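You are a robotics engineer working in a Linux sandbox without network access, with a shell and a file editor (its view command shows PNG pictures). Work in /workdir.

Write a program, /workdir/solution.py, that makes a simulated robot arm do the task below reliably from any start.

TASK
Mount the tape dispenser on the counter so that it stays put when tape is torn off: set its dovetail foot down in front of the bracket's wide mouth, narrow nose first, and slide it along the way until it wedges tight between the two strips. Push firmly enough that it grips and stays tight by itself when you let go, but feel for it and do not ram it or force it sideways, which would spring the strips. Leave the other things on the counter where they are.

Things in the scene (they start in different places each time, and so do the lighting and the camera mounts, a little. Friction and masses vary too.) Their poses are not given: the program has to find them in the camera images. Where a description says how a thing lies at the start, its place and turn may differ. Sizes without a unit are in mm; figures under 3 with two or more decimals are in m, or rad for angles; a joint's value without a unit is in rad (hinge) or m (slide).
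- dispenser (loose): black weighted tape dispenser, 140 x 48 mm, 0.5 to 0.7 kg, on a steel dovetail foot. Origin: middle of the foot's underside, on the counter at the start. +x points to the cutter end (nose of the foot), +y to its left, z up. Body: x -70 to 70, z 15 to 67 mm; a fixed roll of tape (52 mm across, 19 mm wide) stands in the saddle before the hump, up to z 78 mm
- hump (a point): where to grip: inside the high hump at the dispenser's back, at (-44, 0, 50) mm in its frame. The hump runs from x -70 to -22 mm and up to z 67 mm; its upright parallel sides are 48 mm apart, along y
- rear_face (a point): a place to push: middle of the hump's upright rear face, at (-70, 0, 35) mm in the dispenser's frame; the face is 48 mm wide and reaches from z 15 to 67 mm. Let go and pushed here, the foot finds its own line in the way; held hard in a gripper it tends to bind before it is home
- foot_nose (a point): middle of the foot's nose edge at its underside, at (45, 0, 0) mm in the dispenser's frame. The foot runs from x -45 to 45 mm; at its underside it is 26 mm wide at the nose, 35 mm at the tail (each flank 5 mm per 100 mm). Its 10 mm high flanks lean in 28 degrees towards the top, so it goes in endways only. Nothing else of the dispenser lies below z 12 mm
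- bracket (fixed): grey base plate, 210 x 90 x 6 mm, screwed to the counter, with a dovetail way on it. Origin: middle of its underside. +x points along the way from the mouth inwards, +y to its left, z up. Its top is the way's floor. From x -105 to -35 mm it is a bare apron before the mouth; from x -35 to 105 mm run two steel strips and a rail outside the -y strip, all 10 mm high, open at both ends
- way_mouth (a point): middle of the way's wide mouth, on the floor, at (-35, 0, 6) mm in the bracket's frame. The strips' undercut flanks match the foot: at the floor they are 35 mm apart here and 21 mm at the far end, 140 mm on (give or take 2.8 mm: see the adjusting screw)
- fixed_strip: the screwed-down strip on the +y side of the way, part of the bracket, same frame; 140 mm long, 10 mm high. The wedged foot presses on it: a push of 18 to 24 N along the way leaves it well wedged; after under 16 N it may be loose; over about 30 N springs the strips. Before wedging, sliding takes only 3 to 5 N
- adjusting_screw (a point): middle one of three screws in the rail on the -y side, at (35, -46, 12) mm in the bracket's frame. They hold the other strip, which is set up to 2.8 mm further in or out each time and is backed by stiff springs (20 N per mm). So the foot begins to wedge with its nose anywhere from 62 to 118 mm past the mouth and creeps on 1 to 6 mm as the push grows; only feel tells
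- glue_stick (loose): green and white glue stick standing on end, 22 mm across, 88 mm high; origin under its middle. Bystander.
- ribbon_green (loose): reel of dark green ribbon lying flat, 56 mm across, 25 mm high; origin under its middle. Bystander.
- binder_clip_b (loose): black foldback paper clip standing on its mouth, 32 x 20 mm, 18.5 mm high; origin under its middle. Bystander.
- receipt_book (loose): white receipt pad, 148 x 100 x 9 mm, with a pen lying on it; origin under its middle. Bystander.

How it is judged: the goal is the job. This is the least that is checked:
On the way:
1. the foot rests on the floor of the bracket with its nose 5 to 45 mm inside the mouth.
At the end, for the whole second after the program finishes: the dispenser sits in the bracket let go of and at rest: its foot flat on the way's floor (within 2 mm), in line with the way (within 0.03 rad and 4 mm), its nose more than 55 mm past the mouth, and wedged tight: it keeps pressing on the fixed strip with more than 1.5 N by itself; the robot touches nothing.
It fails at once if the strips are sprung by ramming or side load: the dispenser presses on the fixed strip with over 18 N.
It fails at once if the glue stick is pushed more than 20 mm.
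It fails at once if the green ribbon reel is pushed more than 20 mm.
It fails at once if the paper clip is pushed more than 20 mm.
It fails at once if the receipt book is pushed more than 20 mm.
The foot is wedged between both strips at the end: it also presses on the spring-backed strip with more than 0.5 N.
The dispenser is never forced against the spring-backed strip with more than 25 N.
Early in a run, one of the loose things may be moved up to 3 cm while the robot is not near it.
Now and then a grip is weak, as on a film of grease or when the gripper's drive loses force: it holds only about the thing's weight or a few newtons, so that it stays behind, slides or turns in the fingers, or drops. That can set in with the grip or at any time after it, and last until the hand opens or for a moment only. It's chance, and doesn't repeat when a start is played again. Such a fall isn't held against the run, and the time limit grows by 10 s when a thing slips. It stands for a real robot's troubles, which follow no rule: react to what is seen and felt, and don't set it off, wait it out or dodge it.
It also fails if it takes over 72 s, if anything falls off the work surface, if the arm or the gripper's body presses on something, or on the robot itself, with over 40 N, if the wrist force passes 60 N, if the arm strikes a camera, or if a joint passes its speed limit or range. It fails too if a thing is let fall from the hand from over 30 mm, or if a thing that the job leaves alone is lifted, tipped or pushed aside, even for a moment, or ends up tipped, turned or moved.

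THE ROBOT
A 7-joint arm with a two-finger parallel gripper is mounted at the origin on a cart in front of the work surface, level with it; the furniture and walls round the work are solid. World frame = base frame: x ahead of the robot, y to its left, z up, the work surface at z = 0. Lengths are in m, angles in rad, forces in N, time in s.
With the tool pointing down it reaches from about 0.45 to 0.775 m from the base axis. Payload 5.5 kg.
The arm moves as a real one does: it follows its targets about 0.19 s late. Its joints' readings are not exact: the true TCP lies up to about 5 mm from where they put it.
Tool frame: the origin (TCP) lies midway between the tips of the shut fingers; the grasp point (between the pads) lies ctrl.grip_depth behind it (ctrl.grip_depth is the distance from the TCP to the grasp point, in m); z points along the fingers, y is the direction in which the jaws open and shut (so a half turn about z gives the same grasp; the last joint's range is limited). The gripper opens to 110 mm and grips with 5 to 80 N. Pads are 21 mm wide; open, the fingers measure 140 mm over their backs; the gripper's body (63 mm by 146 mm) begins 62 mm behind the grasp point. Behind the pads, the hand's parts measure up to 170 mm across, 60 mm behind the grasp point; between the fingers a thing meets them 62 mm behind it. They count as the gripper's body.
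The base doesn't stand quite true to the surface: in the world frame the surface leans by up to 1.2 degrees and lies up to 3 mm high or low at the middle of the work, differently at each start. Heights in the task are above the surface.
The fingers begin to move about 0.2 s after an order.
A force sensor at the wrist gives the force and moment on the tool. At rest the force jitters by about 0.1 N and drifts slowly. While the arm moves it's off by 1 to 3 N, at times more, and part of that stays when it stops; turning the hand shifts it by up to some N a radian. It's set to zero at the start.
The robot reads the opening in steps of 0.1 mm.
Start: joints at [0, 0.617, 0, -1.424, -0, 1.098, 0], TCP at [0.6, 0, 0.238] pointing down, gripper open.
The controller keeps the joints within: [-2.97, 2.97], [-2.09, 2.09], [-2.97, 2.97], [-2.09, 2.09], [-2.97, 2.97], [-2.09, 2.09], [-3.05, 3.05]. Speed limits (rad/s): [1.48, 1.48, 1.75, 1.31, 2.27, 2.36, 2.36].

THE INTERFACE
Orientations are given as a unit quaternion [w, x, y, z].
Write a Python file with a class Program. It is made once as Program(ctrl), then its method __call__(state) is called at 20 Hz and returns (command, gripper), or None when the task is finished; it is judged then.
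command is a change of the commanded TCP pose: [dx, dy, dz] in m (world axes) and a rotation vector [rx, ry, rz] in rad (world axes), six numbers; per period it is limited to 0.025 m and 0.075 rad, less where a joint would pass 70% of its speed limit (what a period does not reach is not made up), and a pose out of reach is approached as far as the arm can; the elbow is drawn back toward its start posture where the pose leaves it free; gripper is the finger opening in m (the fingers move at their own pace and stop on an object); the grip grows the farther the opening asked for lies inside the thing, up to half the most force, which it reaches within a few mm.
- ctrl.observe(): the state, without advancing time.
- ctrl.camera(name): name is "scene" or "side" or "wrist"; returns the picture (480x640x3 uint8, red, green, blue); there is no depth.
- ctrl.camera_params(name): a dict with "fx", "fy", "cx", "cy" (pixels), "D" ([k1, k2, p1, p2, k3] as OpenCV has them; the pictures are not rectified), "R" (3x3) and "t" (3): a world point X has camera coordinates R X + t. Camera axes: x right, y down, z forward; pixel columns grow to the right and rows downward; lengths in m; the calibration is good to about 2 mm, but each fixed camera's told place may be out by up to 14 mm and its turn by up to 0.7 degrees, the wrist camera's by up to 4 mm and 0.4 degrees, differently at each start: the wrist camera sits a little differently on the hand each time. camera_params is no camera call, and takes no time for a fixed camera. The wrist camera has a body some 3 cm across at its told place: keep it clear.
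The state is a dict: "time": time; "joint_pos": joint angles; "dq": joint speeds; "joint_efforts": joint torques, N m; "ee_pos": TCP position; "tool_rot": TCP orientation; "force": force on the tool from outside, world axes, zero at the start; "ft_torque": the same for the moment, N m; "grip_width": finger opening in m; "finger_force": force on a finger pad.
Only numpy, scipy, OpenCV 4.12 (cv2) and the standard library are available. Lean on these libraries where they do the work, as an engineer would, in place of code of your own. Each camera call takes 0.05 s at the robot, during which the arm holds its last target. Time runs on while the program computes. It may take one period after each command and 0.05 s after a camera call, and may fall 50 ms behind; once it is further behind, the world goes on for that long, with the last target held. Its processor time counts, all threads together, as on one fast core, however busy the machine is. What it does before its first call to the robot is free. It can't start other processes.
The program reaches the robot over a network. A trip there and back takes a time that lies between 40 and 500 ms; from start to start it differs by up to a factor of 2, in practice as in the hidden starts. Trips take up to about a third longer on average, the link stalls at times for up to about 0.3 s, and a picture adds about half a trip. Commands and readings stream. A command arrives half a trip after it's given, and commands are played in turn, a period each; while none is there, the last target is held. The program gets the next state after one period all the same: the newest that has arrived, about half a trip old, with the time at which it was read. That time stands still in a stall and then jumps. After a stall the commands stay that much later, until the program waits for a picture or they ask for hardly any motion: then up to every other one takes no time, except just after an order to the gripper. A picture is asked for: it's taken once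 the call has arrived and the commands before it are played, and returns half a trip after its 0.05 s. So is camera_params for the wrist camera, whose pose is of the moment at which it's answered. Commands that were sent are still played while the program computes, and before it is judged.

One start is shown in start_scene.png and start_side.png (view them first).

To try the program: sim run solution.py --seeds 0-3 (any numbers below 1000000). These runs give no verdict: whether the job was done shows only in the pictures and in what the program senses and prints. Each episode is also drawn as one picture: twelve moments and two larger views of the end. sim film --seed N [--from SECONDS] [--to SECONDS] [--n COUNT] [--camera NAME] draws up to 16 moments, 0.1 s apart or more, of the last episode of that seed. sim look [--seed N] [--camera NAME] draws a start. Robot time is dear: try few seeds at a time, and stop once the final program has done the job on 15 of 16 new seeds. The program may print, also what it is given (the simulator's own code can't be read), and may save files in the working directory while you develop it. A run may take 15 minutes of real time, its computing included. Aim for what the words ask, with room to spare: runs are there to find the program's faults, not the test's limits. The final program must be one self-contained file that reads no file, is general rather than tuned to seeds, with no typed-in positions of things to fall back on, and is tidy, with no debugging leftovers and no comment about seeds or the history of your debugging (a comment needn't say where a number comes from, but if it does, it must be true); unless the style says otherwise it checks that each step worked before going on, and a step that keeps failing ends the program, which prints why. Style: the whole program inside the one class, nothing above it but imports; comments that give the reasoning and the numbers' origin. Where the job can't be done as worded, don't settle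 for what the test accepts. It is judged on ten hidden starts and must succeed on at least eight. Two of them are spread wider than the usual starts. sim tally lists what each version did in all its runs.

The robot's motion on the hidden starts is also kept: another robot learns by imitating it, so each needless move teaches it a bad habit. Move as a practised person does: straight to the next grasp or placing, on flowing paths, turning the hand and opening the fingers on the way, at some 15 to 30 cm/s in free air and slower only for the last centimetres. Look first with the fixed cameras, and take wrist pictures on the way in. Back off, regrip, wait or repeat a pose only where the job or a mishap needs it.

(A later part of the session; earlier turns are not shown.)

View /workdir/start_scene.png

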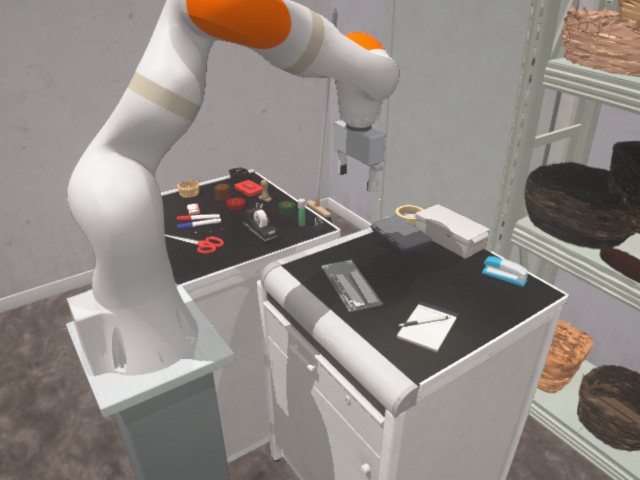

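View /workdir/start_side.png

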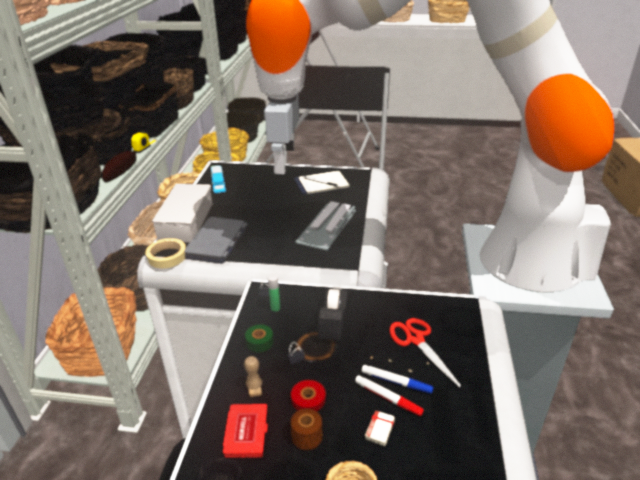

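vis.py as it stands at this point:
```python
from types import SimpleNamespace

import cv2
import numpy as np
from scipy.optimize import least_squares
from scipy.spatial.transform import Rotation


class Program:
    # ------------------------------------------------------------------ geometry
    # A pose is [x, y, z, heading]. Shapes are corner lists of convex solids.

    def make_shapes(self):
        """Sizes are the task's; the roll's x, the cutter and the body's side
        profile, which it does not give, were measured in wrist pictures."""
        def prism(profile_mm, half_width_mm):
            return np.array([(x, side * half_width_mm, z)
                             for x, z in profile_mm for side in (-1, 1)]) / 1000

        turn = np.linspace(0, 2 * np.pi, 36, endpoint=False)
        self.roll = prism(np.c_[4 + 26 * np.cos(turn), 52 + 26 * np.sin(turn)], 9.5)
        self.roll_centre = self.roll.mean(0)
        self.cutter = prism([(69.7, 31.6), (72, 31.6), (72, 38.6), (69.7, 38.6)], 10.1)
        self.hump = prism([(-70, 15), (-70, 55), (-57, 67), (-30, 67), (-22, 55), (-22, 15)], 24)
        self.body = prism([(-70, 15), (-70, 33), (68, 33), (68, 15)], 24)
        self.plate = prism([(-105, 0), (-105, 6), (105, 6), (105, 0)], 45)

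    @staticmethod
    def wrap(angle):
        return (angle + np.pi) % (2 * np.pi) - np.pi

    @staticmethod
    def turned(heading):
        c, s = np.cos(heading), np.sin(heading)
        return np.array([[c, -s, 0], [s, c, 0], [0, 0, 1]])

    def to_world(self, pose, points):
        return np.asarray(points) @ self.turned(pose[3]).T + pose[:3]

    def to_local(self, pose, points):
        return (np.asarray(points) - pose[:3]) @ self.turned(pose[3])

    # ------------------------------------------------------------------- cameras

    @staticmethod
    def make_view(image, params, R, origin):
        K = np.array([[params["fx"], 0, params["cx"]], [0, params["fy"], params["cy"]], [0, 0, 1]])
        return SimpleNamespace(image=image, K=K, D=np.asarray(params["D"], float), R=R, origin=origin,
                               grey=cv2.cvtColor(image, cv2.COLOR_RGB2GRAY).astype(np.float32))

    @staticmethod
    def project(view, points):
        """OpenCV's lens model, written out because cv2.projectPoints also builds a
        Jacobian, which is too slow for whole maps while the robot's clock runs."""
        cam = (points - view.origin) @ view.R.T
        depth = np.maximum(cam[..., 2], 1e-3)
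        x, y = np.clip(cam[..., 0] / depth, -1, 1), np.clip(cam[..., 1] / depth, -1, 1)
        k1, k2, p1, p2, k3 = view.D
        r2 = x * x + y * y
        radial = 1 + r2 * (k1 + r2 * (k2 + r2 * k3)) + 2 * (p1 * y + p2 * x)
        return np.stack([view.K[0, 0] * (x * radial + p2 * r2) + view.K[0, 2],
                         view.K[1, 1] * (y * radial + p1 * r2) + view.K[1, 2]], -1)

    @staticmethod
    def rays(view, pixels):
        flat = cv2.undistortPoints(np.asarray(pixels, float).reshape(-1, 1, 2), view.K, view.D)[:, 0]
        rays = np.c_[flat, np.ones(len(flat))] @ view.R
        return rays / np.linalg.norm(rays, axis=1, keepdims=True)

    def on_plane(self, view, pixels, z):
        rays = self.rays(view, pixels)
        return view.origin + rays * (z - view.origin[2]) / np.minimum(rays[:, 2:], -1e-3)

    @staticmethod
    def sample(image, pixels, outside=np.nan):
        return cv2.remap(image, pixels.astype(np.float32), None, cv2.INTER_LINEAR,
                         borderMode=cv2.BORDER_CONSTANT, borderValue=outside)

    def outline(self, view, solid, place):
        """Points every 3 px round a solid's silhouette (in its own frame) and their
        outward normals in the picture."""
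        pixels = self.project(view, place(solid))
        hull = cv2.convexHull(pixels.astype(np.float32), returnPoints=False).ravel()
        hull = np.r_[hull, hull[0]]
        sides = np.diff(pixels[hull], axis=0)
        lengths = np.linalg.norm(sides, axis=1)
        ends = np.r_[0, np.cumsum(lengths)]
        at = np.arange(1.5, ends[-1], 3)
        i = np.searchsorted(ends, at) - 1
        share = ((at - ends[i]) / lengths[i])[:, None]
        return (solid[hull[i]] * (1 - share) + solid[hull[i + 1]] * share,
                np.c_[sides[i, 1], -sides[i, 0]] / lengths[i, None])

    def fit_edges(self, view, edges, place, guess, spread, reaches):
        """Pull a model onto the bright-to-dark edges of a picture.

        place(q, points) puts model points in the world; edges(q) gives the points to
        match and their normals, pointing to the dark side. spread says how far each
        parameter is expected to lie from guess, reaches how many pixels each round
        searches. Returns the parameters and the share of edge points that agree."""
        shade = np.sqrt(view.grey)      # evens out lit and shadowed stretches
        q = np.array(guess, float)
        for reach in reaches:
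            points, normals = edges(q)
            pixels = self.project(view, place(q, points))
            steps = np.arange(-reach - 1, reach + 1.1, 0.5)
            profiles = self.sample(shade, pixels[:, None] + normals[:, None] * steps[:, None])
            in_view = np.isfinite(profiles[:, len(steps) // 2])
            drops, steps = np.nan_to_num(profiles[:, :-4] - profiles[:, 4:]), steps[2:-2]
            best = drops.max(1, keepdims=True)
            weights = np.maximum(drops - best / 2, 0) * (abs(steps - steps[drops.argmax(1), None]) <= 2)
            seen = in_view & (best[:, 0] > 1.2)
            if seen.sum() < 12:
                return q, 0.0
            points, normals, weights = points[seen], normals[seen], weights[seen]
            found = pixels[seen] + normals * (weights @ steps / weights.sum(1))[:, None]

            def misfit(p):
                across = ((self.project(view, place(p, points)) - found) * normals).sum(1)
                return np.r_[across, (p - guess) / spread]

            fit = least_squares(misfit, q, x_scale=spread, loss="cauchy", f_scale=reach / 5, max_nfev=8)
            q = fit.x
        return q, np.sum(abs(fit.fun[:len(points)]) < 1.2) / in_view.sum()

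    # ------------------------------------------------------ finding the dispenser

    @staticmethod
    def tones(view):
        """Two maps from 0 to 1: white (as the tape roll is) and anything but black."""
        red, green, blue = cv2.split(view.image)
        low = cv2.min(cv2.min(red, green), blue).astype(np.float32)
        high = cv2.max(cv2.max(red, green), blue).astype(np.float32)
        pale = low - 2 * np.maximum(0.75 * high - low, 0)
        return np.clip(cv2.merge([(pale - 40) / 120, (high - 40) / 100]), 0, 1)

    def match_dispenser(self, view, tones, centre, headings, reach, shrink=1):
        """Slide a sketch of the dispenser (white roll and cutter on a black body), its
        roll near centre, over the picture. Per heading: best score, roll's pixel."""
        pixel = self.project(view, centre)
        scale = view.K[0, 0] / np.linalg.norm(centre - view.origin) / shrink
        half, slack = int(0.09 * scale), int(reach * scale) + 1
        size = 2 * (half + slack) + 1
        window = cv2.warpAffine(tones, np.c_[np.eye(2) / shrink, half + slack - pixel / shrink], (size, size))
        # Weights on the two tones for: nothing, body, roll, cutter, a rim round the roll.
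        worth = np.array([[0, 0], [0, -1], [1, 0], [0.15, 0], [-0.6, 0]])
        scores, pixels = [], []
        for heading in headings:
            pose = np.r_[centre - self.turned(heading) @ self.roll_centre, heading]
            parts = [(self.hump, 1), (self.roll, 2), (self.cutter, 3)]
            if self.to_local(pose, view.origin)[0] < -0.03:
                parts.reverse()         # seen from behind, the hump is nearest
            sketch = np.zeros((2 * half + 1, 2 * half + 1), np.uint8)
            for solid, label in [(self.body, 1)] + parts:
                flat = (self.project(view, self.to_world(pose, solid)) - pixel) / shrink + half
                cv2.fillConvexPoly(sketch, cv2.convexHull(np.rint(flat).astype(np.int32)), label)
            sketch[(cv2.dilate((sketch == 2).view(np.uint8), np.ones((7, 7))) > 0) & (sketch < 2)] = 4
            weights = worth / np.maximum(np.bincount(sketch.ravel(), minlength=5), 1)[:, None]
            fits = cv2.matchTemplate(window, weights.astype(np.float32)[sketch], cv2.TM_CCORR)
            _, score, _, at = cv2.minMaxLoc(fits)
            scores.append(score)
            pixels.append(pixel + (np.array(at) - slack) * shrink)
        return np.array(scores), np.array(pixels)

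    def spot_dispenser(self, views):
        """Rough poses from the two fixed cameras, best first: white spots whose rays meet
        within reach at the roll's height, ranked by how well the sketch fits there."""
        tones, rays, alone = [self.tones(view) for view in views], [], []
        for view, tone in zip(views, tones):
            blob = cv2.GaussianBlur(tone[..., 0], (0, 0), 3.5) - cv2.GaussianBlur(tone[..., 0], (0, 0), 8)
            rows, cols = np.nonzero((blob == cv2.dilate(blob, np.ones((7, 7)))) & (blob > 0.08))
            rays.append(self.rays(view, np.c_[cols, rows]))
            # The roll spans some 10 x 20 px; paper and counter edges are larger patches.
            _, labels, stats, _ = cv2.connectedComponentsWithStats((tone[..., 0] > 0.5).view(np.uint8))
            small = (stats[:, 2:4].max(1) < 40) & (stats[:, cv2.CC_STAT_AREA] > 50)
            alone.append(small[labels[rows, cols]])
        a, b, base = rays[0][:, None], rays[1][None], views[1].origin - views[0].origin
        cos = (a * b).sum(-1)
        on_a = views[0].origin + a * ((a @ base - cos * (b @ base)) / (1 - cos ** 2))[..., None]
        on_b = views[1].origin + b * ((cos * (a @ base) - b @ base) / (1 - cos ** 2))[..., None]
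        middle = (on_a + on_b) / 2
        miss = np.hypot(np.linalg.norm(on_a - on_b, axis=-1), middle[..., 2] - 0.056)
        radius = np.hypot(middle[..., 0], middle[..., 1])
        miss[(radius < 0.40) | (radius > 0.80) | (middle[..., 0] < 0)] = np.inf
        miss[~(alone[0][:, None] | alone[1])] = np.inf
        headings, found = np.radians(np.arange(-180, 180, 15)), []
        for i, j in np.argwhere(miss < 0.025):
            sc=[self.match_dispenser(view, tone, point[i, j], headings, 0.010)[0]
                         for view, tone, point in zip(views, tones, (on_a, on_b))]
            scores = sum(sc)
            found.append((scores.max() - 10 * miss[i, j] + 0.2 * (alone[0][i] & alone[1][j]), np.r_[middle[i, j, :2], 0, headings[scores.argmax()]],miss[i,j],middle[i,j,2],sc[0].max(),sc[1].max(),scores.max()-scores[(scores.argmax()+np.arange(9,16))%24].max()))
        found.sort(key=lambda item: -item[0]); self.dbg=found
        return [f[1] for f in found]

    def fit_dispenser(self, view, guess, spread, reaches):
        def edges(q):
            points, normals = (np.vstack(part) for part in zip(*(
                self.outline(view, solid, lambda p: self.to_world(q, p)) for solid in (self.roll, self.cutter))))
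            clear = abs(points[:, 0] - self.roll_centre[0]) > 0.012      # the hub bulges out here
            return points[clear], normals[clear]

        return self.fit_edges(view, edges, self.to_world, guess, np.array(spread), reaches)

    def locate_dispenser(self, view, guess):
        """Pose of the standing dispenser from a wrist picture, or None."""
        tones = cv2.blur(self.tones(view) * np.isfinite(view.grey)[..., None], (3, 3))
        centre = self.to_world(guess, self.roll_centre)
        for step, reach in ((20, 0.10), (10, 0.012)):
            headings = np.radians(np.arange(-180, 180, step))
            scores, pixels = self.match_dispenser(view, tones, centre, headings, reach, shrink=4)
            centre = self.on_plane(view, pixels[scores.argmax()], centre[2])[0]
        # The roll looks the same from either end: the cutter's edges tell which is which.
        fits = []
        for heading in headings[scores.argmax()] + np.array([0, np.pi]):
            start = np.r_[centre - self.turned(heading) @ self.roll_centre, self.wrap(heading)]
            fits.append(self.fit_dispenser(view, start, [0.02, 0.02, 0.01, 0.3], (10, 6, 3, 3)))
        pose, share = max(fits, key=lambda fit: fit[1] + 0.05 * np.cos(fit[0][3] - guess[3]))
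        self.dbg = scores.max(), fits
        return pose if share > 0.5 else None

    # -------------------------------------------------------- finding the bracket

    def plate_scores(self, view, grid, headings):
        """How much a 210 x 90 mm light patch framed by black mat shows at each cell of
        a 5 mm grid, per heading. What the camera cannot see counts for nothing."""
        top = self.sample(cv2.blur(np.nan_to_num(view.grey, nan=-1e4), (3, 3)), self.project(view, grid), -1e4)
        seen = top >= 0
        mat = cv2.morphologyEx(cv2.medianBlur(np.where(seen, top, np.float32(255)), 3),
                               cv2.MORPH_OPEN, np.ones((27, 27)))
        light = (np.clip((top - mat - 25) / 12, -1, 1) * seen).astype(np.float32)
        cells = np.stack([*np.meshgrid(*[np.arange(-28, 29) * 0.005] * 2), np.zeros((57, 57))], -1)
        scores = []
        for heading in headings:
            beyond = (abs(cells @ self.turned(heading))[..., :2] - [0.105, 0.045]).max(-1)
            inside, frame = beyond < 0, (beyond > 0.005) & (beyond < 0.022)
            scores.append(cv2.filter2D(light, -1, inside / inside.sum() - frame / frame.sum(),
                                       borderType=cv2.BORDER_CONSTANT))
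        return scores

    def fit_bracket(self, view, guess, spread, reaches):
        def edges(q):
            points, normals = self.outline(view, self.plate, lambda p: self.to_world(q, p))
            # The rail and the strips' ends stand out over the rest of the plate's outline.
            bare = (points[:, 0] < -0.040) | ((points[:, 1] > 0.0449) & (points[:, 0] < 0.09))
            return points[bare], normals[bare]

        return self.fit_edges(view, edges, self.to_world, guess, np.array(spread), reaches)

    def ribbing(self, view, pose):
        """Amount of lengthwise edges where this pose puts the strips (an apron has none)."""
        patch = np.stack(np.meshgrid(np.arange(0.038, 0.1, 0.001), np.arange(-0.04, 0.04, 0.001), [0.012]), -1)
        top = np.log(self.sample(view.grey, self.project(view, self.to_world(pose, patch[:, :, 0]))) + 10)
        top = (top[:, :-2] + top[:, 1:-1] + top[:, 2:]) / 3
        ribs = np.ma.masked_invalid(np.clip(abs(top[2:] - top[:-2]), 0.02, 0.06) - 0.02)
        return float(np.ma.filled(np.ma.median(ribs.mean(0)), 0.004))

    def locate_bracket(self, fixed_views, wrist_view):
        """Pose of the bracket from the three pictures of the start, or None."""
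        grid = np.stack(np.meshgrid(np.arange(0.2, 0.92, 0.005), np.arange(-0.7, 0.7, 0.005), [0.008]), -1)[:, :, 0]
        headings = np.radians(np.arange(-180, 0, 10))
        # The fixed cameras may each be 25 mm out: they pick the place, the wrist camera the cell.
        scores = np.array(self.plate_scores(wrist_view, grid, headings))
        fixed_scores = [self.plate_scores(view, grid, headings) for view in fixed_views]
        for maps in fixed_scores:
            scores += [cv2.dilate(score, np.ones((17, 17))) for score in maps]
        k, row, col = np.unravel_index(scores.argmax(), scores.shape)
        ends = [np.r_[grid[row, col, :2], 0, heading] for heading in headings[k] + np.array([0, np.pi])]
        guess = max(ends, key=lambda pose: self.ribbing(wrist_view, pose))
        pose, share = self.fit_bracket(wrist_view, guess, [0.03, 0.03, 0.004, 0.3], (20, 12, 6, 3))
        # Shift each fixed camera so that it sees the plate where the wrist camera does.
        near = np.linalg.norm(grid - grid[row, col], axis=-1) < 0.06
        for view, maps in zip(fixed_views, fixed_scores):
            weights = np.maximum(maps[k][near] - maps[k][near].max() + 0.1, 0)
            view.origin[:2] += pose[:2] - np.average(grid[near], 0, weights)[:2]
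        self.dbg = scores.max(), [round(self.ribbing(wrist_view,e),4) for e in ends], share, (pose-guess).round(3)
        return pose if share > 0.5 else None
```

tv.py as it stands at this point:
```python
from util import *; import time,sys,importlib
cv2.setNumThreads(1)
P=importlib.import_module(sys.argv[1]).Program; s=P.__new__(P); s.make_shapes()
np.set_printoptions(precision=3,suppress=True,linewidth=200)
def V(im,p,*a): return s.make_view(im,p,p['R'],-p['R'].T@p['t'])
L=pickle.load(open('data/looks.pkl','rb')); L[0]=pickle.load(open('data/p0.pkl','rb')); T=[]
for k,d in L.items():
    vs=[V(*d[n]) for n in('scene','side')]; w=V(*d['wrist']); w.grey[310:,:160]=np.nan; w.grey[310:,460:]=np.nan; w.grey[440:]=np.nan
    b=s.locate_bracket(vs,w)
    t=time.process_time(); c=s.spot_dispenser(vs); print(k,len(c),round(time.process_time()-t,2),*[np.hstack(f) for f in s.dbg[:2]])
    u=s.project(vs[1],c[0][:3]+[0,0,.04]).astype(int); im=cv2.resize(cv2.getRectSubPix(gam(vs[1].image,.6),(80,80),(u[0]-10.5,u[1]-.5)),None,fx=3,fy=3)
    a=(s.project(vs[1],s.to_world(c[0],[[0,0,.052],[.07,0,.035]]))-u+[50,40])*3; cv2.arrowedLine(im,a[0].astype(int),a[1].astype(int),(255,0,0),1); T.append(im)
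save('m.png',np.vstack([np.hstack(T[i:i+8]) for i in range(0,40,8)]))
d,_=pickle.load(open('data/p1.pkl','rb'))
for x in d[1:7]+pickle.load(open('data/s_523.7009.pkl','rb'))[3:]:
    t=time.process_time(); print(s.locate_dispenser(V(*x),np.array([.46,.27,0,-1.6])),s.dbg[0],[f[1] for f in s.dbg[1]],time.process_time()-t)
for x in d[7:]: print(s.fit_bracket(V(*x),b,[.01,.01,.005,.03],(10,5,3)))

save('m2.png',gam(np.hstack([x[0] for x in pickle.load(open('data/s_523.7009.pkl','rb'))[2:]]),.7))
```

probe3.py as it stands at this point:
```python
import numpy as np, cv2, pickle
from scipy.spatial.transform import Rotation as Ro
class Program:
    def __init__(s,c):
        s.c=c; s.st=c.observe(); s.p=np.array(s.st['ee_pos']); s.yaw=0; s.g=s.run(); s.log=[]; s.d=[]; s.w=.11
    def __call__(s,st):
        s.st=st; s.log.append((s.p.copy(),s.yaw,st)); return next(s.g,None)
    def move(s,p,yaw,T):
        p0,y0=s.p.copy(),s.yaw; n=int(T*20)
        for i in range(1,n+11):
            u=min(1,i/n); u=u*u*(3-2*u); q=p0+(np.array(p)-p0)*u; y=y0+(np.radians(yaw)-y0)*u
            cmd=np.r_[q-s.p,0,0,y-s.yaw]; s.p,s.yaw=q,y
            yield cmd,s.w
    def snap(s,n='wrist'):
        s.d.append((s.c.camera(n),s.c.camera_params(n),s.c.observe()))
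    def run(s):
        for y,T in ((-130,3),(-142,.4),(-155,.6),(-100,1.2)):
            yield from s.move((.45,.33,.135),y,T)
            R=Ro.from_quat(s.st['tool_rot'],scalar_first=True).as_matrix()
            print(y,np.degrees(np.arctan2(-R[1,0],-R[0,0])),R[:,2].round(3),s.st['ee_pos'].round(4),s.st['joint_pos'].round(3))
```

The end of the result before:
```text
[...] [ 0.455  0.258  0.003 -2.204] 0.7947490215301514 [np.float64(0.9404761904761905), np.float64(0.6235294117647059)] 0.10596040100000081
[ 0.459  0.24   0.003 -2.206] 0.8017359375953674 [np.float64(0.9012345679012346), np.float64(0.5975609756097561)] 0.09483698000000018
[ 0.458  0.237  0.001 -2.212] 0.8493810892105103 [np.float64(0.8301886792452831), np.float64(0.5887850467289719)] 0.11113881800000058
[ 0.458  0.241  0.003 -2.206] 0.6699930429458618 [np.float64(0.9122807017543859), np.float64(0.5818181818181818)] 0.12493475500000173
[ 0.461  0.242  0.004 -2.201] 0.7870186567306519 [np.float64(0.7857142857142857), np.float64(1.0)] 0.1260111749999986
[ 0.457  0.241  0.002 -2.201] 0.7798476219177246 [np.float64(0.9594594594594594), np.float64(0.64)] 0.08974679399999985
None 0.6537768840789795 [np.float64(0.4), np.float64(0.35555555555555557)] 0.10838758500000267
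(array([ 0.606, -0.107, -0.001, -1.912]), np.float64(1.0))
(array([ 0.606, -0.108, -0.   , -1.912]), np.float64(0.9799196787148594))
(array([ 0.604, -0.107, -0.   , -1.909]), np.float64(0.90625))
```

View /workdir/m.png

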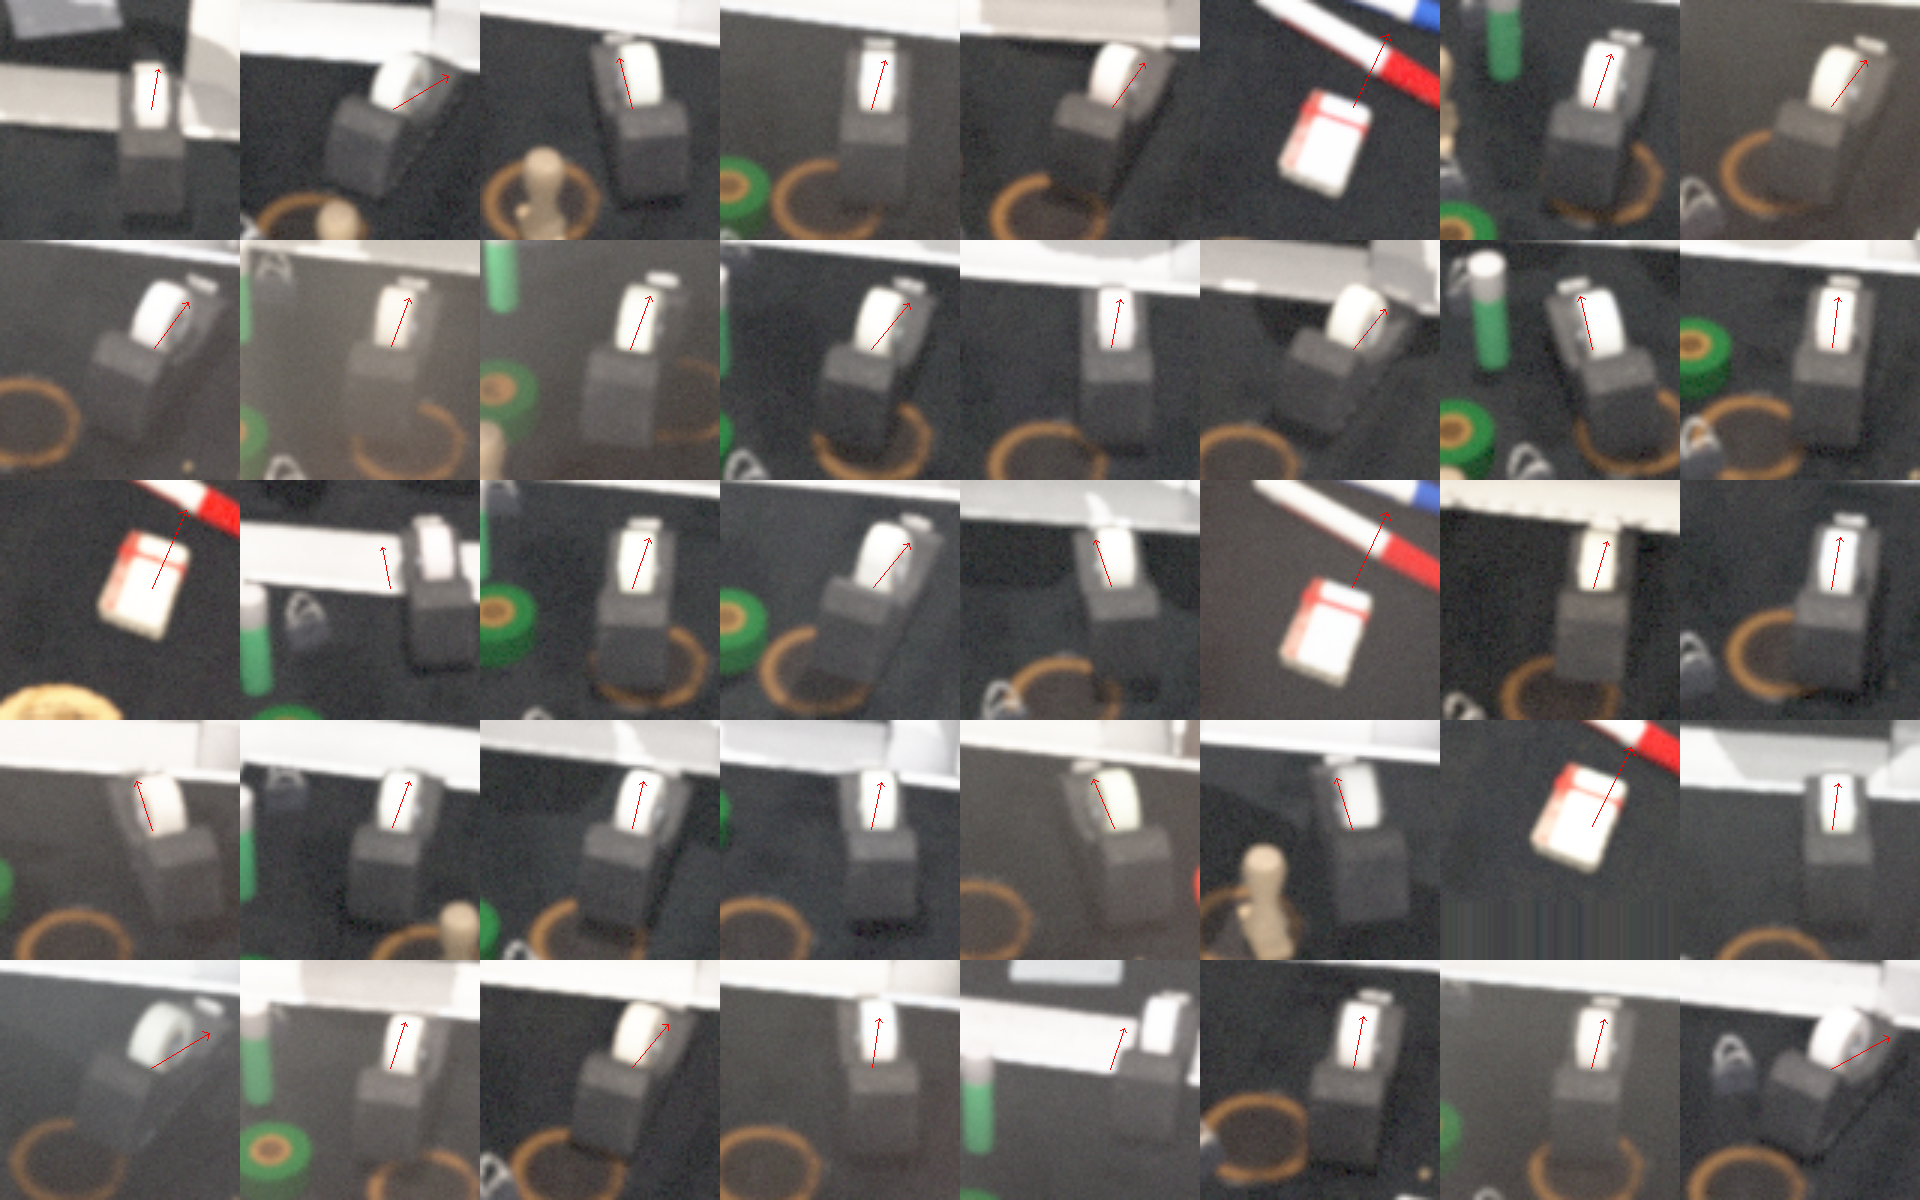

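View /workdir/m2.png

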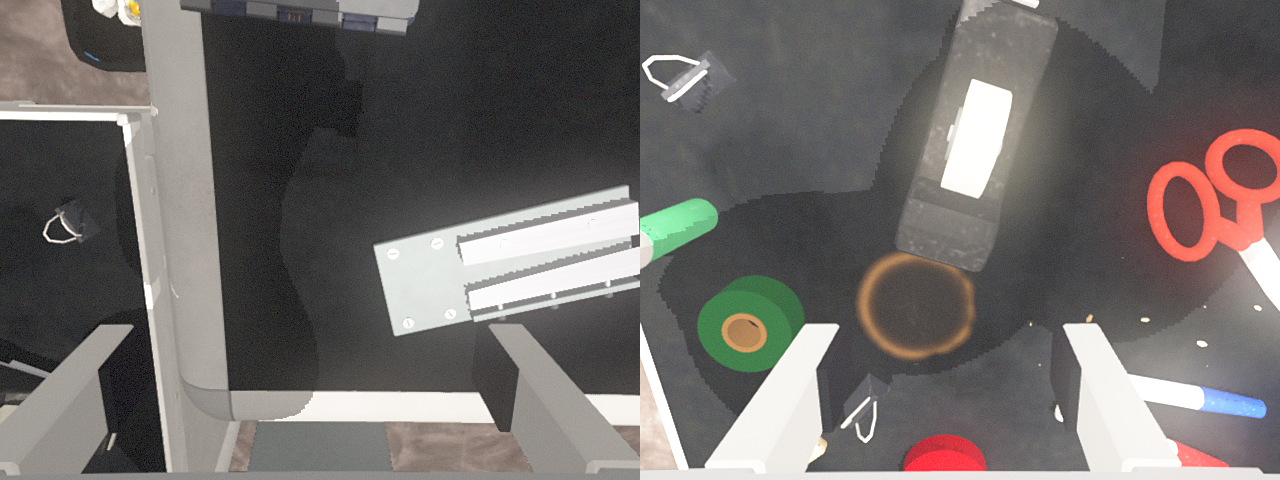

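```bash
cd /workdir; python3 - <<'E'
s=open('vis.py').read()
s=s.replace("- 0.056)","- 0.069)").replace("(0, 0), 3.5) - cv2.GaussianBlur(tone[..., 0], (0, 0), 8)","(0, 0), 3) - cv2.GaussianBlur(tone[..., 0], (0, 0), 5)").replace("(blob > 0.08)","(blob > 0.05)")
s=s.replace('''            weights = np.maximum(drops - best / 2, 0) * (abs(steps - steps[drops.argmax(1), None]) <= 2)
''','''            # Take the outermost strong drop: those further in are shadows on the thing itself.
            last = np.where(drops >= best / 2, steps, -np.inf).max(1, keepdims=True)
            drops *= abs(steps - last + 1.5) <= 2.5
            weights = np.maximum(drops - drops.max(1, keepdims=True) / 2, 0)
''')
a=s.index("        # The roll looks the same"); b=s.index("        return pose if share > 0.5 else None")
s=s[:a]+'''        heading = headings[scores.argmax()]
        start = np.r_[centre - self.turned(heading) @ self.roll_centre, heading]
        pose, share = self.fit_dispenser(view, start, [0.02, 0.02, 0.01, 0.3], (10, 6, 3, 3))
        self.dbg = scores.max(), scores.max()-scores[(scores.argmax()+np.arange(14,23))%36].max(), share
'''+s[b:]
s=s.replace('''    def outline(self''','''    def blank_hand(self, view, tcp, tool, opening):
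        """Mark the fingers and the gripper's body, with 5 mm to spare, as unseen."""
        mask = np.zeros(view.grey.shape, np.uint8)
        boxes = [((-0.036, 0.036), (-0.09, 0.09), (-0.070, -0.075))]
        for side in (-1, 1):
            boxes.append(((-0.015, 0.015), side * (opening / 2 + np.array([-0.005, 0.020])), (0.002, -0.075)))
        for box in boxes:
            corners = np.stack(np.meshgrid(*box), -1).reshape(-1, 3) @ tool.T + tcp
            cv2.fillConvexPoly(mask, cv2.convexHull(self.project(view, corners).astype(np.int32)), 1)
        view.grey[mask > 0] = np.nan

    def outline(self''')
open('vis.py','w').write(s)
t=open('tv.py').read()
t=t.replace("def V(im,p,*a): return s.make_view(im,p,p['R'],-p['R'].T@p['t'])","""from scipy.spatial.transform import Rotation as Ro
def V(im,p,st=None):
    v=s.make_view(im,p,p['R'],-p['R'].T@p['t'])
    if st: s.blank_hand(v,st['ee_pos'],Ro.from_quat(st['tool_rot'],scalar_first=True).as_matrix(),st['grip_width'])
    return v""").replace("s.dbg[0],[f[1] for f in s.dbg[1]]","np.array(s.dbg)").replace("    b=s.locate_bracket(vs,w)\n","    b=s.locate_bracket(vs,w); print(round(s.dbg[2],2),end=' ')\n")
open('tv.py','w').write(t)
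E
python3 tv.py vis
cat > mot0.py <<'E'

    def __init__(s,c):
        cv2.setNumThreads(1); s.make_shapes(); s.c=c; s.g=s.run(); s.log=[]; s.d=[]; s.w=.11; s.tag=''; s.t=None
    def __call__(s,st):
        s.st=st
        if s.t is None: s.t=np.r_[st['ee_pos'],0,0]
        s.log.append((s.tag,s.t.copy(),st)); r=next(s.g,None)
        if r is None:
            import pickle; pickle.dump((s.d,s.log),open('/workdir/data/m0.pkl','wb'))
        return r
    def rot(s,t): return Rotation.from_euler('ZY',[t[3],np.pi-t[4]])
    def step(s,t):
        cmd=np.r_[t[:3]-s.t[:3],(s.rot(t)*s.rot(s.t).inv()).as_rotvec()]; s.t=np.array(t); return cmd,s.w
    def move(s,t,T,wait=6):
        t0=s.t.copy(); n=int(T*20)
        for i in range(1,n+1+wait):
            u=min(1,i/n); yield s.step(t0+(t-t0)*u*u*(3-2*u))
    def snap(s,n='wrist'):
        im,p,st=s.c.camera(n),s.c.camera_params(n),s.c.observe(); s.d.append((im,p,st)); s.st=st
        v=s.make_view(im,p,p['R'],-p['R'].T@p['t'])
        if n=='wrist': s.blank_hand(v,st['ee_pos'],Rotation.from_quat(st['tool_rot'],scalar_first=True).as_matrix(),st['grip_width'])
        return v
    def run(s):
        vs=[s.snap('scene'),s.snap('side')]; B=s.locate_bracket(vs,s.snap()); D=s.spot_dispenser(vs)[0]; print(B,D)
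        at=lambda P,x,t=0: np.r_[s.to_world(P,x),P[3],t]
        s.w=.07; yield from s.move(at(D,[-.015,0,.135]),2.5)
        D=s.locate_dispenser(s.snap(),D); print(D,s.dbg)
        s.tag='down'; yield from s.move(at(D,[-.04,0,.0345]),1); f0=s.st['force'][2]
        s.tag='grip'; s.w=.03; yield from s.move(s.t,.5)
        s.tag='lift'; yield from s.move(s.t+[0,0,.05,0,0],.6); s.snap()
        s.tag='carry'; yield from s.move(at(B,[-.13,0,.0345+.045]),2,0); yield from s.move(at(B,[-.13,0,.0345+.026]),.4)
        v=s.snap(); B2,sh=s.fit_bracket(v,B,[.005,.005,.004,.01],(16,8,4,3)); print(B2,sh)
        G=np.r_[s.st['ee_pos']-s.turned(s.t[3])@[-.04,0,.0345],s.t[3]]; D,sh=s.fit_dispenser(v,G,[.005,.005,.005,.01],(20,10,5,3)); print(D-G,sh,s.to_local(B2,D[:3]))
        s.tag='lower'; yield from s.move(s.t+np.r_[s.to_world(B2,[-.09,0,.011])-D[:3],0,0],.5)
        s.tag='touch'
        for i in range(100):
            if s.st['force'][2]>f0+2: break
            yield s.step(s.t-[0,0,.00015,0,0])
        yield from s.move(s.t,.5); s.snap()
        ax=np.r_[s.turned(B2[3])[:,0],0,0]; F0=s.st['force']
        s.tag='slide'
        for i in range(60):
            if np.linalg.norm((s.st['force']-F0)[:2])>12: break
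            yield s.step(s.t+ax*.0008+[0,0,(s.st['force'][2]-f0)*1e-5,0,0])
        yield from s.move(s.t,.2)
        s.tag='open'; s.w=.065; yield from s.move(s.t,.3); s.snap()
        s.tag='back'; yield from s.move(s.t-ax*.055+[0,0,-.008,0,.15],.8,0); s.w=0.0; yield from s.move(s.t,.6); s.snap(); F0=s.st['force']
        s.tag='push'
        for i in range(500):
            f=-(s.st['force']-F0)@ax[:3]
            if f>19: break
            yield s.step(s.t+ax*(.001 if i<28 else .0002 if f<7 else .00005))
        yield from s.move(s.t,.6); s.tag='off'; yield from s.move(s.t-ax*.01,.5,12); s.snap()
        yield from s.move(s.t+[0,0,.1,0,0],1); s.snap()
E
cat vis.py mot0.py > probe4.py; sim run probe4.py --seeds 0
```

```text
1.0 1 7 0.38 [ 1.395  0.436  0.214  0.    -1.571  0.008  0.069  0.566  0.706  0.468] [ 1.014  0.456  0.225  0.    -1.571  0.022  0.066  0.574  0.679  0.47 ]
1.0 2 6 0.34 [ 1.149  0.437  0.263  0.    -2.094  0.006  0.069  0.576  0.717  0.472] [ 0.58   0.619  0.281  0.    -1.309  0.019  0.058  0.575  0.598  0.021]
1.0 3 9 0.49 [ 1.226  0.426  0.28   0.    -1.309  0.019  0.079  0.607  0.807  0.611] [ 0.89   0.327  0.511  0.    -1.833  0.022  0.047  0.432  0.475  0.333]
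1.0 4 6 0.33 [ 1.332  0.467  0.299  0.    -1.571  0.008  0.071  0.444  0.781  0.492] [ 1.031  0.465  0.281  0.    -1.571  0.015  0.083  0.442  0.558  0.309]
1.0 5 5 0.29 [ 1.139  0.459  0.283  0.    -1.833  0.009  0.073  0.579  0.752  0.508] [0.49  0.29  0.368 0.    0.785 0.006 0.063 0.363 0.232 0.14 ]
1.0 6 8 0.44 [ 1.1    0.441  0.205  0.    -1.309  0.006  0.072  0.489  0.669  0.443] [0.527 0.281 0.362 0.    0.785 0.004 0.067 0.37  0.251 0.156]
1.0 7 8 0.44 [ 1.408  0.495  0.332  0.    -1.571  0.006  0.072  0.48   0.791  0.313] [1.038 0.491 0.312 0.    1.047 0.016 0.084 0.479 0.573 0.002]
1.0 8 6 0.34 [ 1.244  0.451  0.332  0.    -1.833  0.002  0.07   0.415  0.698  0.242] [0.927 0.444 0.313 0.    1.047 0.013 0.081 0.407 0.467 0.046]
1.0 9 7 0.39 [ 1.359  0.408  0.306  0.    -1.833  0.009  0.073  0.583  0.676  0.443] [ 1.006  0.4    0.284  0.    -2.094  0.02   0.085  0.573  0.463  0.218]
1.0 10 5 0.29 [ 1.015  0.504  0.301  0.    -1.571  0.006  0.073  0.355  0.532  0.354] [ 0.722  0.501  0.286  0.    -1.571  0.015  0.083  0.354  0.359  0.131]
1.0 11 9 0.49 [ 1.432  0.51   0.35   0.    -1.571  0.009  0.074  0.556  0.764  0.411] [ 1.091  0.507  0.332  0.    -1.571  0.017  0.085  0.531  0.538  0.077]
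1.0 12 6 0.33 [ 1.247  0.494  0.317  0.    -1.833  0.003  0.07   0.372  0.752  0.236] [ 1.007  0.488  0.299  0.    -1.833  0.012  0.081  0.378  0.565  0.08 ]
1.0 13 4 0.23 [ 1.342  0.454  0.274  0.    -1.571  0.007  0.07   0.613  0.799  0.677] [0.488 0.318 0.46  0.    1.309 0.006 0.068 0.395 0.196 0.256]
1.0 14 5 0.28 [ 1.145  0.422  0.257  0.    -1.833  0.01   0.071  0.529  0.73   0.6  ] [ 0.569  0.395  0.222  0.    -1.833  0.023  0.09   0.519  0.324  0.372]
1.0 15 12 0.63 [ 1.322  0.514  0.33   0.    -1.309  0.021  0.068  0.589  0.744  0.401] [ 1.13   0.514  0.313  0.    -1.309  0.012  0.08   0.578  0.565  0.142]
1.0 16 5 0.29 [ 1.543  0.437  0.31   0.    -1.571  0.003  0.069  0.55   0.824  0.5  ] [ 1.079  0.433  0.289  0.    -1.571  0.015  0.082  0.524  0.508  0.225]
1.0 17 7 0.39 [ 1.122  0.44   0.199  0.    -1.571  0.007  0.075  0.555  0.689  0.506] [ 0.949  0.462  0.214  0.    -1.833  0.024  0.069  0.571  0.64   0.402]
1.0 18 8 0.42 [ 1.181  0.508  0.196  0.    -1.309  0.012  0.068  0.435  0.663  0.365] [ 1.053  0.531  0.217  0.    -1.309  0.015  0.058  0.452  0.746  0.505]
1.0 19 7 0.39 [ 1.473  0.504  0.326  0.    -1.571  0.01   0.069  0.572  0.804  0.336] [0.977 0.497 0.301 0.    0.524 0.016 0.084 0.564 0.446 0.077]
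1.0 20 8 0.45 [ 1.618  0.446  0.309  0.    -1.833  0.004  0.071  0.692  0.768  0.356] [ 1.22   0.44   0.287  0.    -1.833  0.015  0.084  0.679  0.546  0.065]
1.0 21 4 0.23 [ 1.182  0.462  0.279  0.    -1.309  0.013  0.072  0.535  0.773  0.565] [0.53  0.286 0.37  0.    0.785 0.007 0.062 0.396 0.231 0.242]
1.0 22 6 0.33 [ 0.958  0.416  0.256  0.    -2.094  0.006  0.072  0.507  0.574  0.489] [ 0.799  0.401  0.235  0.    -2.094  0.015  0.083  0.539  0.539  0.435]
1.0 23 5 0.28 [ 1.301  0.472  0.287  0.    -1.571  0.007  0.073  0.478  0.896  0.723] [0.469 0.314 0.463 0.    1.309 0.004 0.068 0.358 0.199 0.275]
1.0 24 9 0.48 [ 1.389  0.457  0.34   0.    -1.571  0.009  0.07   0.566  0.838  0.267] [1.131 0.453 0.317 0.    1.309 0.014 0.083 0.561 0.626 0.133]
1.0 25 4 0.23 [ 1.128  0.435  0.268  0.    -1.309  0.021  0.071  0.612  0.728  0.647] [0.416 0.279 0.368 0.    1.047 0.011 0.066 0.321 0.249 0.15 ]
1.0 26 6 0.32 [ 1.35   0.521  0.27   0.    -1.571  0.008  0.071  0.636  0.797  0.727] [0.463 0.276 0.369 0.    0.785 0.009 0.065 0.351 0.25  0.117]
1.0 27 4 0.24 [ 1.348  0.469  0.286  0.    -1.571  0.003  0.068  0.642  0.822  0.539] [0.47  0.284 0.368 0.    0.785 0.01  0.063 0.36  0.251 0.141]
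1.0 28 5 0.27 [ 1.147  0.418  0.27   0.    -1.571  0.008  0.07   0.458  0.772  0.623] [ 0.509  0.617  0.279  0.    -1.309  0.008  0.071  0.279  0.513  0.297]
1.0 29 9 0.48 [ 1.149  0.4    0.292  0.    -1.309  0.011  0.072  0.587  0.668  0.608] [0.528 0.554 0.074 0.    2.88  0.015 0.057 0.46  0.298 0.146]
1.0 30 5 0.28 [ 1.444  0.41   0.272  0.    -1.309  0.012  0.073  0.645  0.924  0.773] [ 0.976  0.321  0.511  0.    -1.833  0.022  0.047  0.426  0.571  0.386]
1.0 31 7 0.38 [ 0.809  0.457  0.245  0.    -1.309  0.02   0.078  0.379  0.656  0.509] [ 0.801  0.332  0.503  0.    -1.833  0.02   0.049  0.233  0.573  0.326]
1.0 32 4 0.23 [ 1.313  0.454  0.258  0.    -1.571  0.006  0.069  0.613  0.758  0.724] [0.472 0.286 0.371 0.    1.047 0.008 0.062 0.366 0.233 0.127]
1.0 33 8 0.44 [ 1.261  0.441  0.292  0.    -2.094  0.01   0.071  0.488  0.672  0.441] [ 1.135  0.435  0.276  0.    -2.094  0.017  0.08   0.491  0.611  0.392]
1.0 34 4 0.23 [ 0.849  0.506  0.279  0.    -1.571  0.017  0.069  0.362  0.681  0.503] [0.265 0.309 0.461 0.    1.309 0.003 0.07  0.277 0.104 0.241]
1.0 35 8 0.42 [ 1.254  0.447  0.279  0.    -1.833  0.005  0.073  0.594  0.794  0.526] [ 0.953  0.547 -0.242  0.     0.524  0.021  0.048  0.531  0.757  0.437]
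1.0 36 6 0.33 [ 1.225  0.421  0.269  0.    -1.571  0.01   0.076  0.584  0.751  0.661] [ 0.901  0.335  0.507  0.    -1.833  0.024  0.046  0.444  0.5    0.384]
1.0 37 8 0.43 [ 0.876  0.472  0.189  0.    -1.571  0.008  0.071  0.325  0.639  0.438] [ 0.816  0.497  0.215  0.    -1.571  0.017  0.058  0.325  0.665  0.535]
1.0 38 6 0.33 [ 1.459  0.419  0.319  0.    -1.571  0.007  0.074  0.518  0.841  0.363] [ 1.017  0.415  0.299  0.    -1.571  0.019  0.087  0.515  0.551  0.012]
1.0 39 6 0.33 [ 1.082  0.493  0.288  0.    -1.571  0.005  0.073  0.392  0.75   0.496] [ 0.888  0.492  0.274  0.    -1.571  0.014  0.082  0.396  0.645  0.381]
1.0 40 8 0.42 [ 1.198  0.441  0.271  0.    -2.094  0.008  0.073  0.619  0.697  0.478] [0.524 0.314 0.46  0.    1.309 0.002 0.07  0.466 0.202 0.16 ]
1.0 0 7 0.38 [ 0.934  0.466  0.274  0.    -2.094  0.011  0.073  0.45   0.603  0.487] [ 0.738  0.448  0.266  0.    -2.094  0.018  0.075  0.441  0.601  0.33 ]
[ 0.455  0.258  0.003 -2.204] [0.795 0.092 0.94 ] 0.09418778799999927
[ 0.459  0.24   0.003 -2.207] [0.749 0.056 0.924] 0.08557466899999966
[ 0.458  0.237  0.    -2.202] [0.398 0.017 0.971] 0.10486974099999813
[ 0.458  0.241  0.003 -2.206] [0.67  0.04  0.912] 0.11611763400000186
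[0.456 0.236 0.004 0.939] [0.787 0.039 0.786] 0.1117521090000011
[ 0.457  0.241  0.002 -2.201] [0.78  0.105 0.959] 0.07816455100000042
[ 0.433  0.235 -0.002  1.18 ] [0.298 0.029 0.704] 0.10558343199999953
(array([ 0.606, -0.107, -0.001, -1.912]), np.float64(1.0))
(array([ 0.606, -0.108, -0.   , -1.912]), np.float64(0.9952380952380953))
(array([ 0.604, -0.107, -0.   , -1.909]), np.float64(0.9944444444444445))
seed 0: stopped at 6.25 s: the force at the wrist passed 60 N (6.25 s, 0.73 s of it while the program computed)
  peaks (forces smoothed over 0.04 s; joint_speed as a share of its limit): {'wrist_N': 63.59, 'joint_speed': 0.62}
  printed:
    [ 6.04546027e-01 -1.06437964e-01  6.58251456e-05 -1.91087870e+00] [ 0.46613395  0.2743107   0.         -2.0943951 ]
    [0.45228577 0.25299923 0.00548504 0.93674937] (np.float64(0.8458497524261475), np.float64(0.0041315555572509766), np.float64(0.7021276595744681))
seed 0 drawn, picture: /workdir/pics/film_18_0.png
1 run
```

```bash
cd /workdir; python3 - <<'E'
s=open('vis.py').read()
s=s.replace('''        pale = low - 2 * np.maximum(0.75 * high - low, 0)
        return np.clip(cv2.merge([(pale - 40) / 120, (high - 40) / 100]), 0, 1)''','''        pale = low - 2 * np.maximum(0.75 * high - low, 0)
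        # Glare lifts the level of black, differently across the picture.
        black = np.minimum(cv2.blur(cv2.erode(cv2.blur(high, (5, 5)), np.ones((61, 61))), (31, 31)), 70) + 25
        return np.clip(cv2.merge([(pale - black) / 115, (high - black) / 110]), 0, 1)''')
a=s.index("        heading = headings[scores.argmax()]"); b=s.index("    # -------------------------------------------------------- finding the br")
s=s[:a]+'''        # The roll looks the same from either end. Keep the end that was expected unless
        # the cutter (some 30 edge points) plainly shows at the other.
        heading = guess[3] + self.wrap(2 * (headings[scores.argmax()] - guess[3])) / 2
        fits = [self.fit_dispenser(view, np.r_[centre - self.turned(end) @ self.roll_centre, end],
                                   [0.02, 0.02, 0.01, 0.3], (10, 5, 3)) for end in (heading, heading + np.pi)]
        fit = fits[1] if fits[1].count > fits[0].count + 18 else fits[0]
        self.dbg = scores.max(), fits[0].count, fits[1].count, fit.share
        return fit.pose if fit.share > 0.5 and fit.count > 30 else None

'''+s[b:]
s=s.replace("return q, 0.0","return SimpleNamespace(pose=q, count=0, share=0.0)").replace("        return q, np.sum(abs(fit.fun[:len(points)]) < 1.2) / in_view.sum()","        count = int(np.sum(abs(fit.fun[:len(points)]) < 1.2))\n        return SimpleNamespace(pose=q, count=count, share=count / in_view.sum())")
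s=s.replace("pose, share = self.fit_bracket(wrist_view, guess, [0.03, 0.03, 0.004, 0.3], (20, 12, 6, 3))","fit = self.fit_bracket(wrist_view, guess, [0.03, 0.03, 0.004, 0.3], (20, 12, 6, 3))\n        pose, share = fit.pose, fit.share")
open('vis.py','w').write(s)
m=open('mot0.py').read()
m=m.replace("B2,sh=s.fit_bracket(v,B,[.005,.005,.004,.01],(16,8,4,3));","sh=s.fit_bracket(v,B,[.005,.005,.004,.01],(16,8,4,3)); B2=sh.pose;").replace("D,sh=s.fit_dispenser(v,G,[.005,.005,.005,.01],(20,10,5,3));","sh=s.fit_dispenser(v,G,[.005,.005,.005,.01],(20,10,5,3)); D=sh.pose;")
m=m.replace("r=next(s.g,None)","r=next(s.g,None) if np.linalg.norm(st['force'])<36 else None")
open('mot0.py','w').write(m)
E
python3 tv.py vis | cut -c1-170 | awk 'NR>41|| NR==10||NR==22||NR==31||NR==34||NR==35||NR==37||NR==30||NR==41'
```

```text
1.0 10 10 0.54 [ 1.422  0.504  0.301  0.    -1.571  0.006  0.073  0.635  0.815  0.331] [ 1.114  0.5    0.285  0.    -1.571  0.014  0.083  0.605  0.596  0.132]
1.0 22 9 0.48 [ 1.218  0.416  0.254  0.    -2.094  0.006  0.07   0.684  0.698  0.509] [ 1.099  0.402  0.232  0.    -2.094  0.013  0.082  0.695  0.628  0.441]
1.0 30 5 0.3 [ 1.473  0.41   0.272  0.    -1.309  0.012  0.073  0.659  0.939  0.786] [ 1.032  0.322  0.512  0.    -1.833  0.022  0.047  0.448  0.608  0.376]
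1.0 31 5 0.3 [ 0.995  0.332  0.503  0.    -1.833  0.02   0.049  0.423  0.578  0.322] [ 0.918  0.457  0.245  0.    -1.309  0.02   0.078  0.549  0.675  0.443]
1.0 34 6 0.33 [ 1.131  0.505  0.277  0.    -1.571  0.016  0.07   0.635  0.831  0.479] [0.598 0.309 0.46  0.    1.309 0.002 0.07  0.402 0.227 0.335]
1.0 35 13 0.67 [ 1.317  0.446  0.278  0.    -1.833  0.005  0.074  0.638  0.821  0.537] [ 0.961  0.548 -0.242  0.     0.524  0.02   0.049  0.516  0.76   0.431]
1.0 37 11 0.58 [ 1.299  0.472  0.185  0.    -1.571  0.009  0.069  0.593  0.816  0.422] [ 1.157  0.497  0.211  0.    -1.571  0.018  0.056  0.602  0.748  0.391]
1.0 0 10 0.54 [ 1.2    0.466  0.274  0.    -2.094  0.011  0.073  0.681  0.637  0.5  ] [ 1.011  0.448  0.264  0.    -2.094  0.017  0.076  0.674  0.622  0.366]
[ 0.455  0.258  0.003 -2.204] [ 0.818 79.    53.     0.94 ] 0.10808742500000079
[ 0.459  0.24   0.003 -2.208] [ 0.79  61.    50.     0.924] 0.1009795180000026
[ 0.458  0.237  0.    -2.211] [ 0.423 33.    29.     0.943] 0.12272387300000176
[ 0.458  0.241  0.003 -2.206] [  0.858 104.     64.      0.912] 0.135162305999998
[ 0.461  0.242  0.004 -2.201] [  0.868 115.     88.      0.991] 0.13018919000000295
[ 0.457  0.241  0.002 -2.201] [ 0.806 71.    47.     0.959] 0.09319550700000079
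[ 0.436  0.243 -0.003 -1.963] [ 0.657 78.    68.     1.   ] 0.1187089059999984
namespace(pose=array([ 0.606, -0.107, -0.001, -1.912]), count=211, share=np.float64(1.0))
namespace(pose=array([ 0.606, -0.108, -0.   , -1.912]), count=209, share=np.float64(0.9952380952380953))
namespace(pose=array([ 0.604, -0.107, -0.   , -1.909]), count=179, share=np.float64(0.9944444444444445))
```

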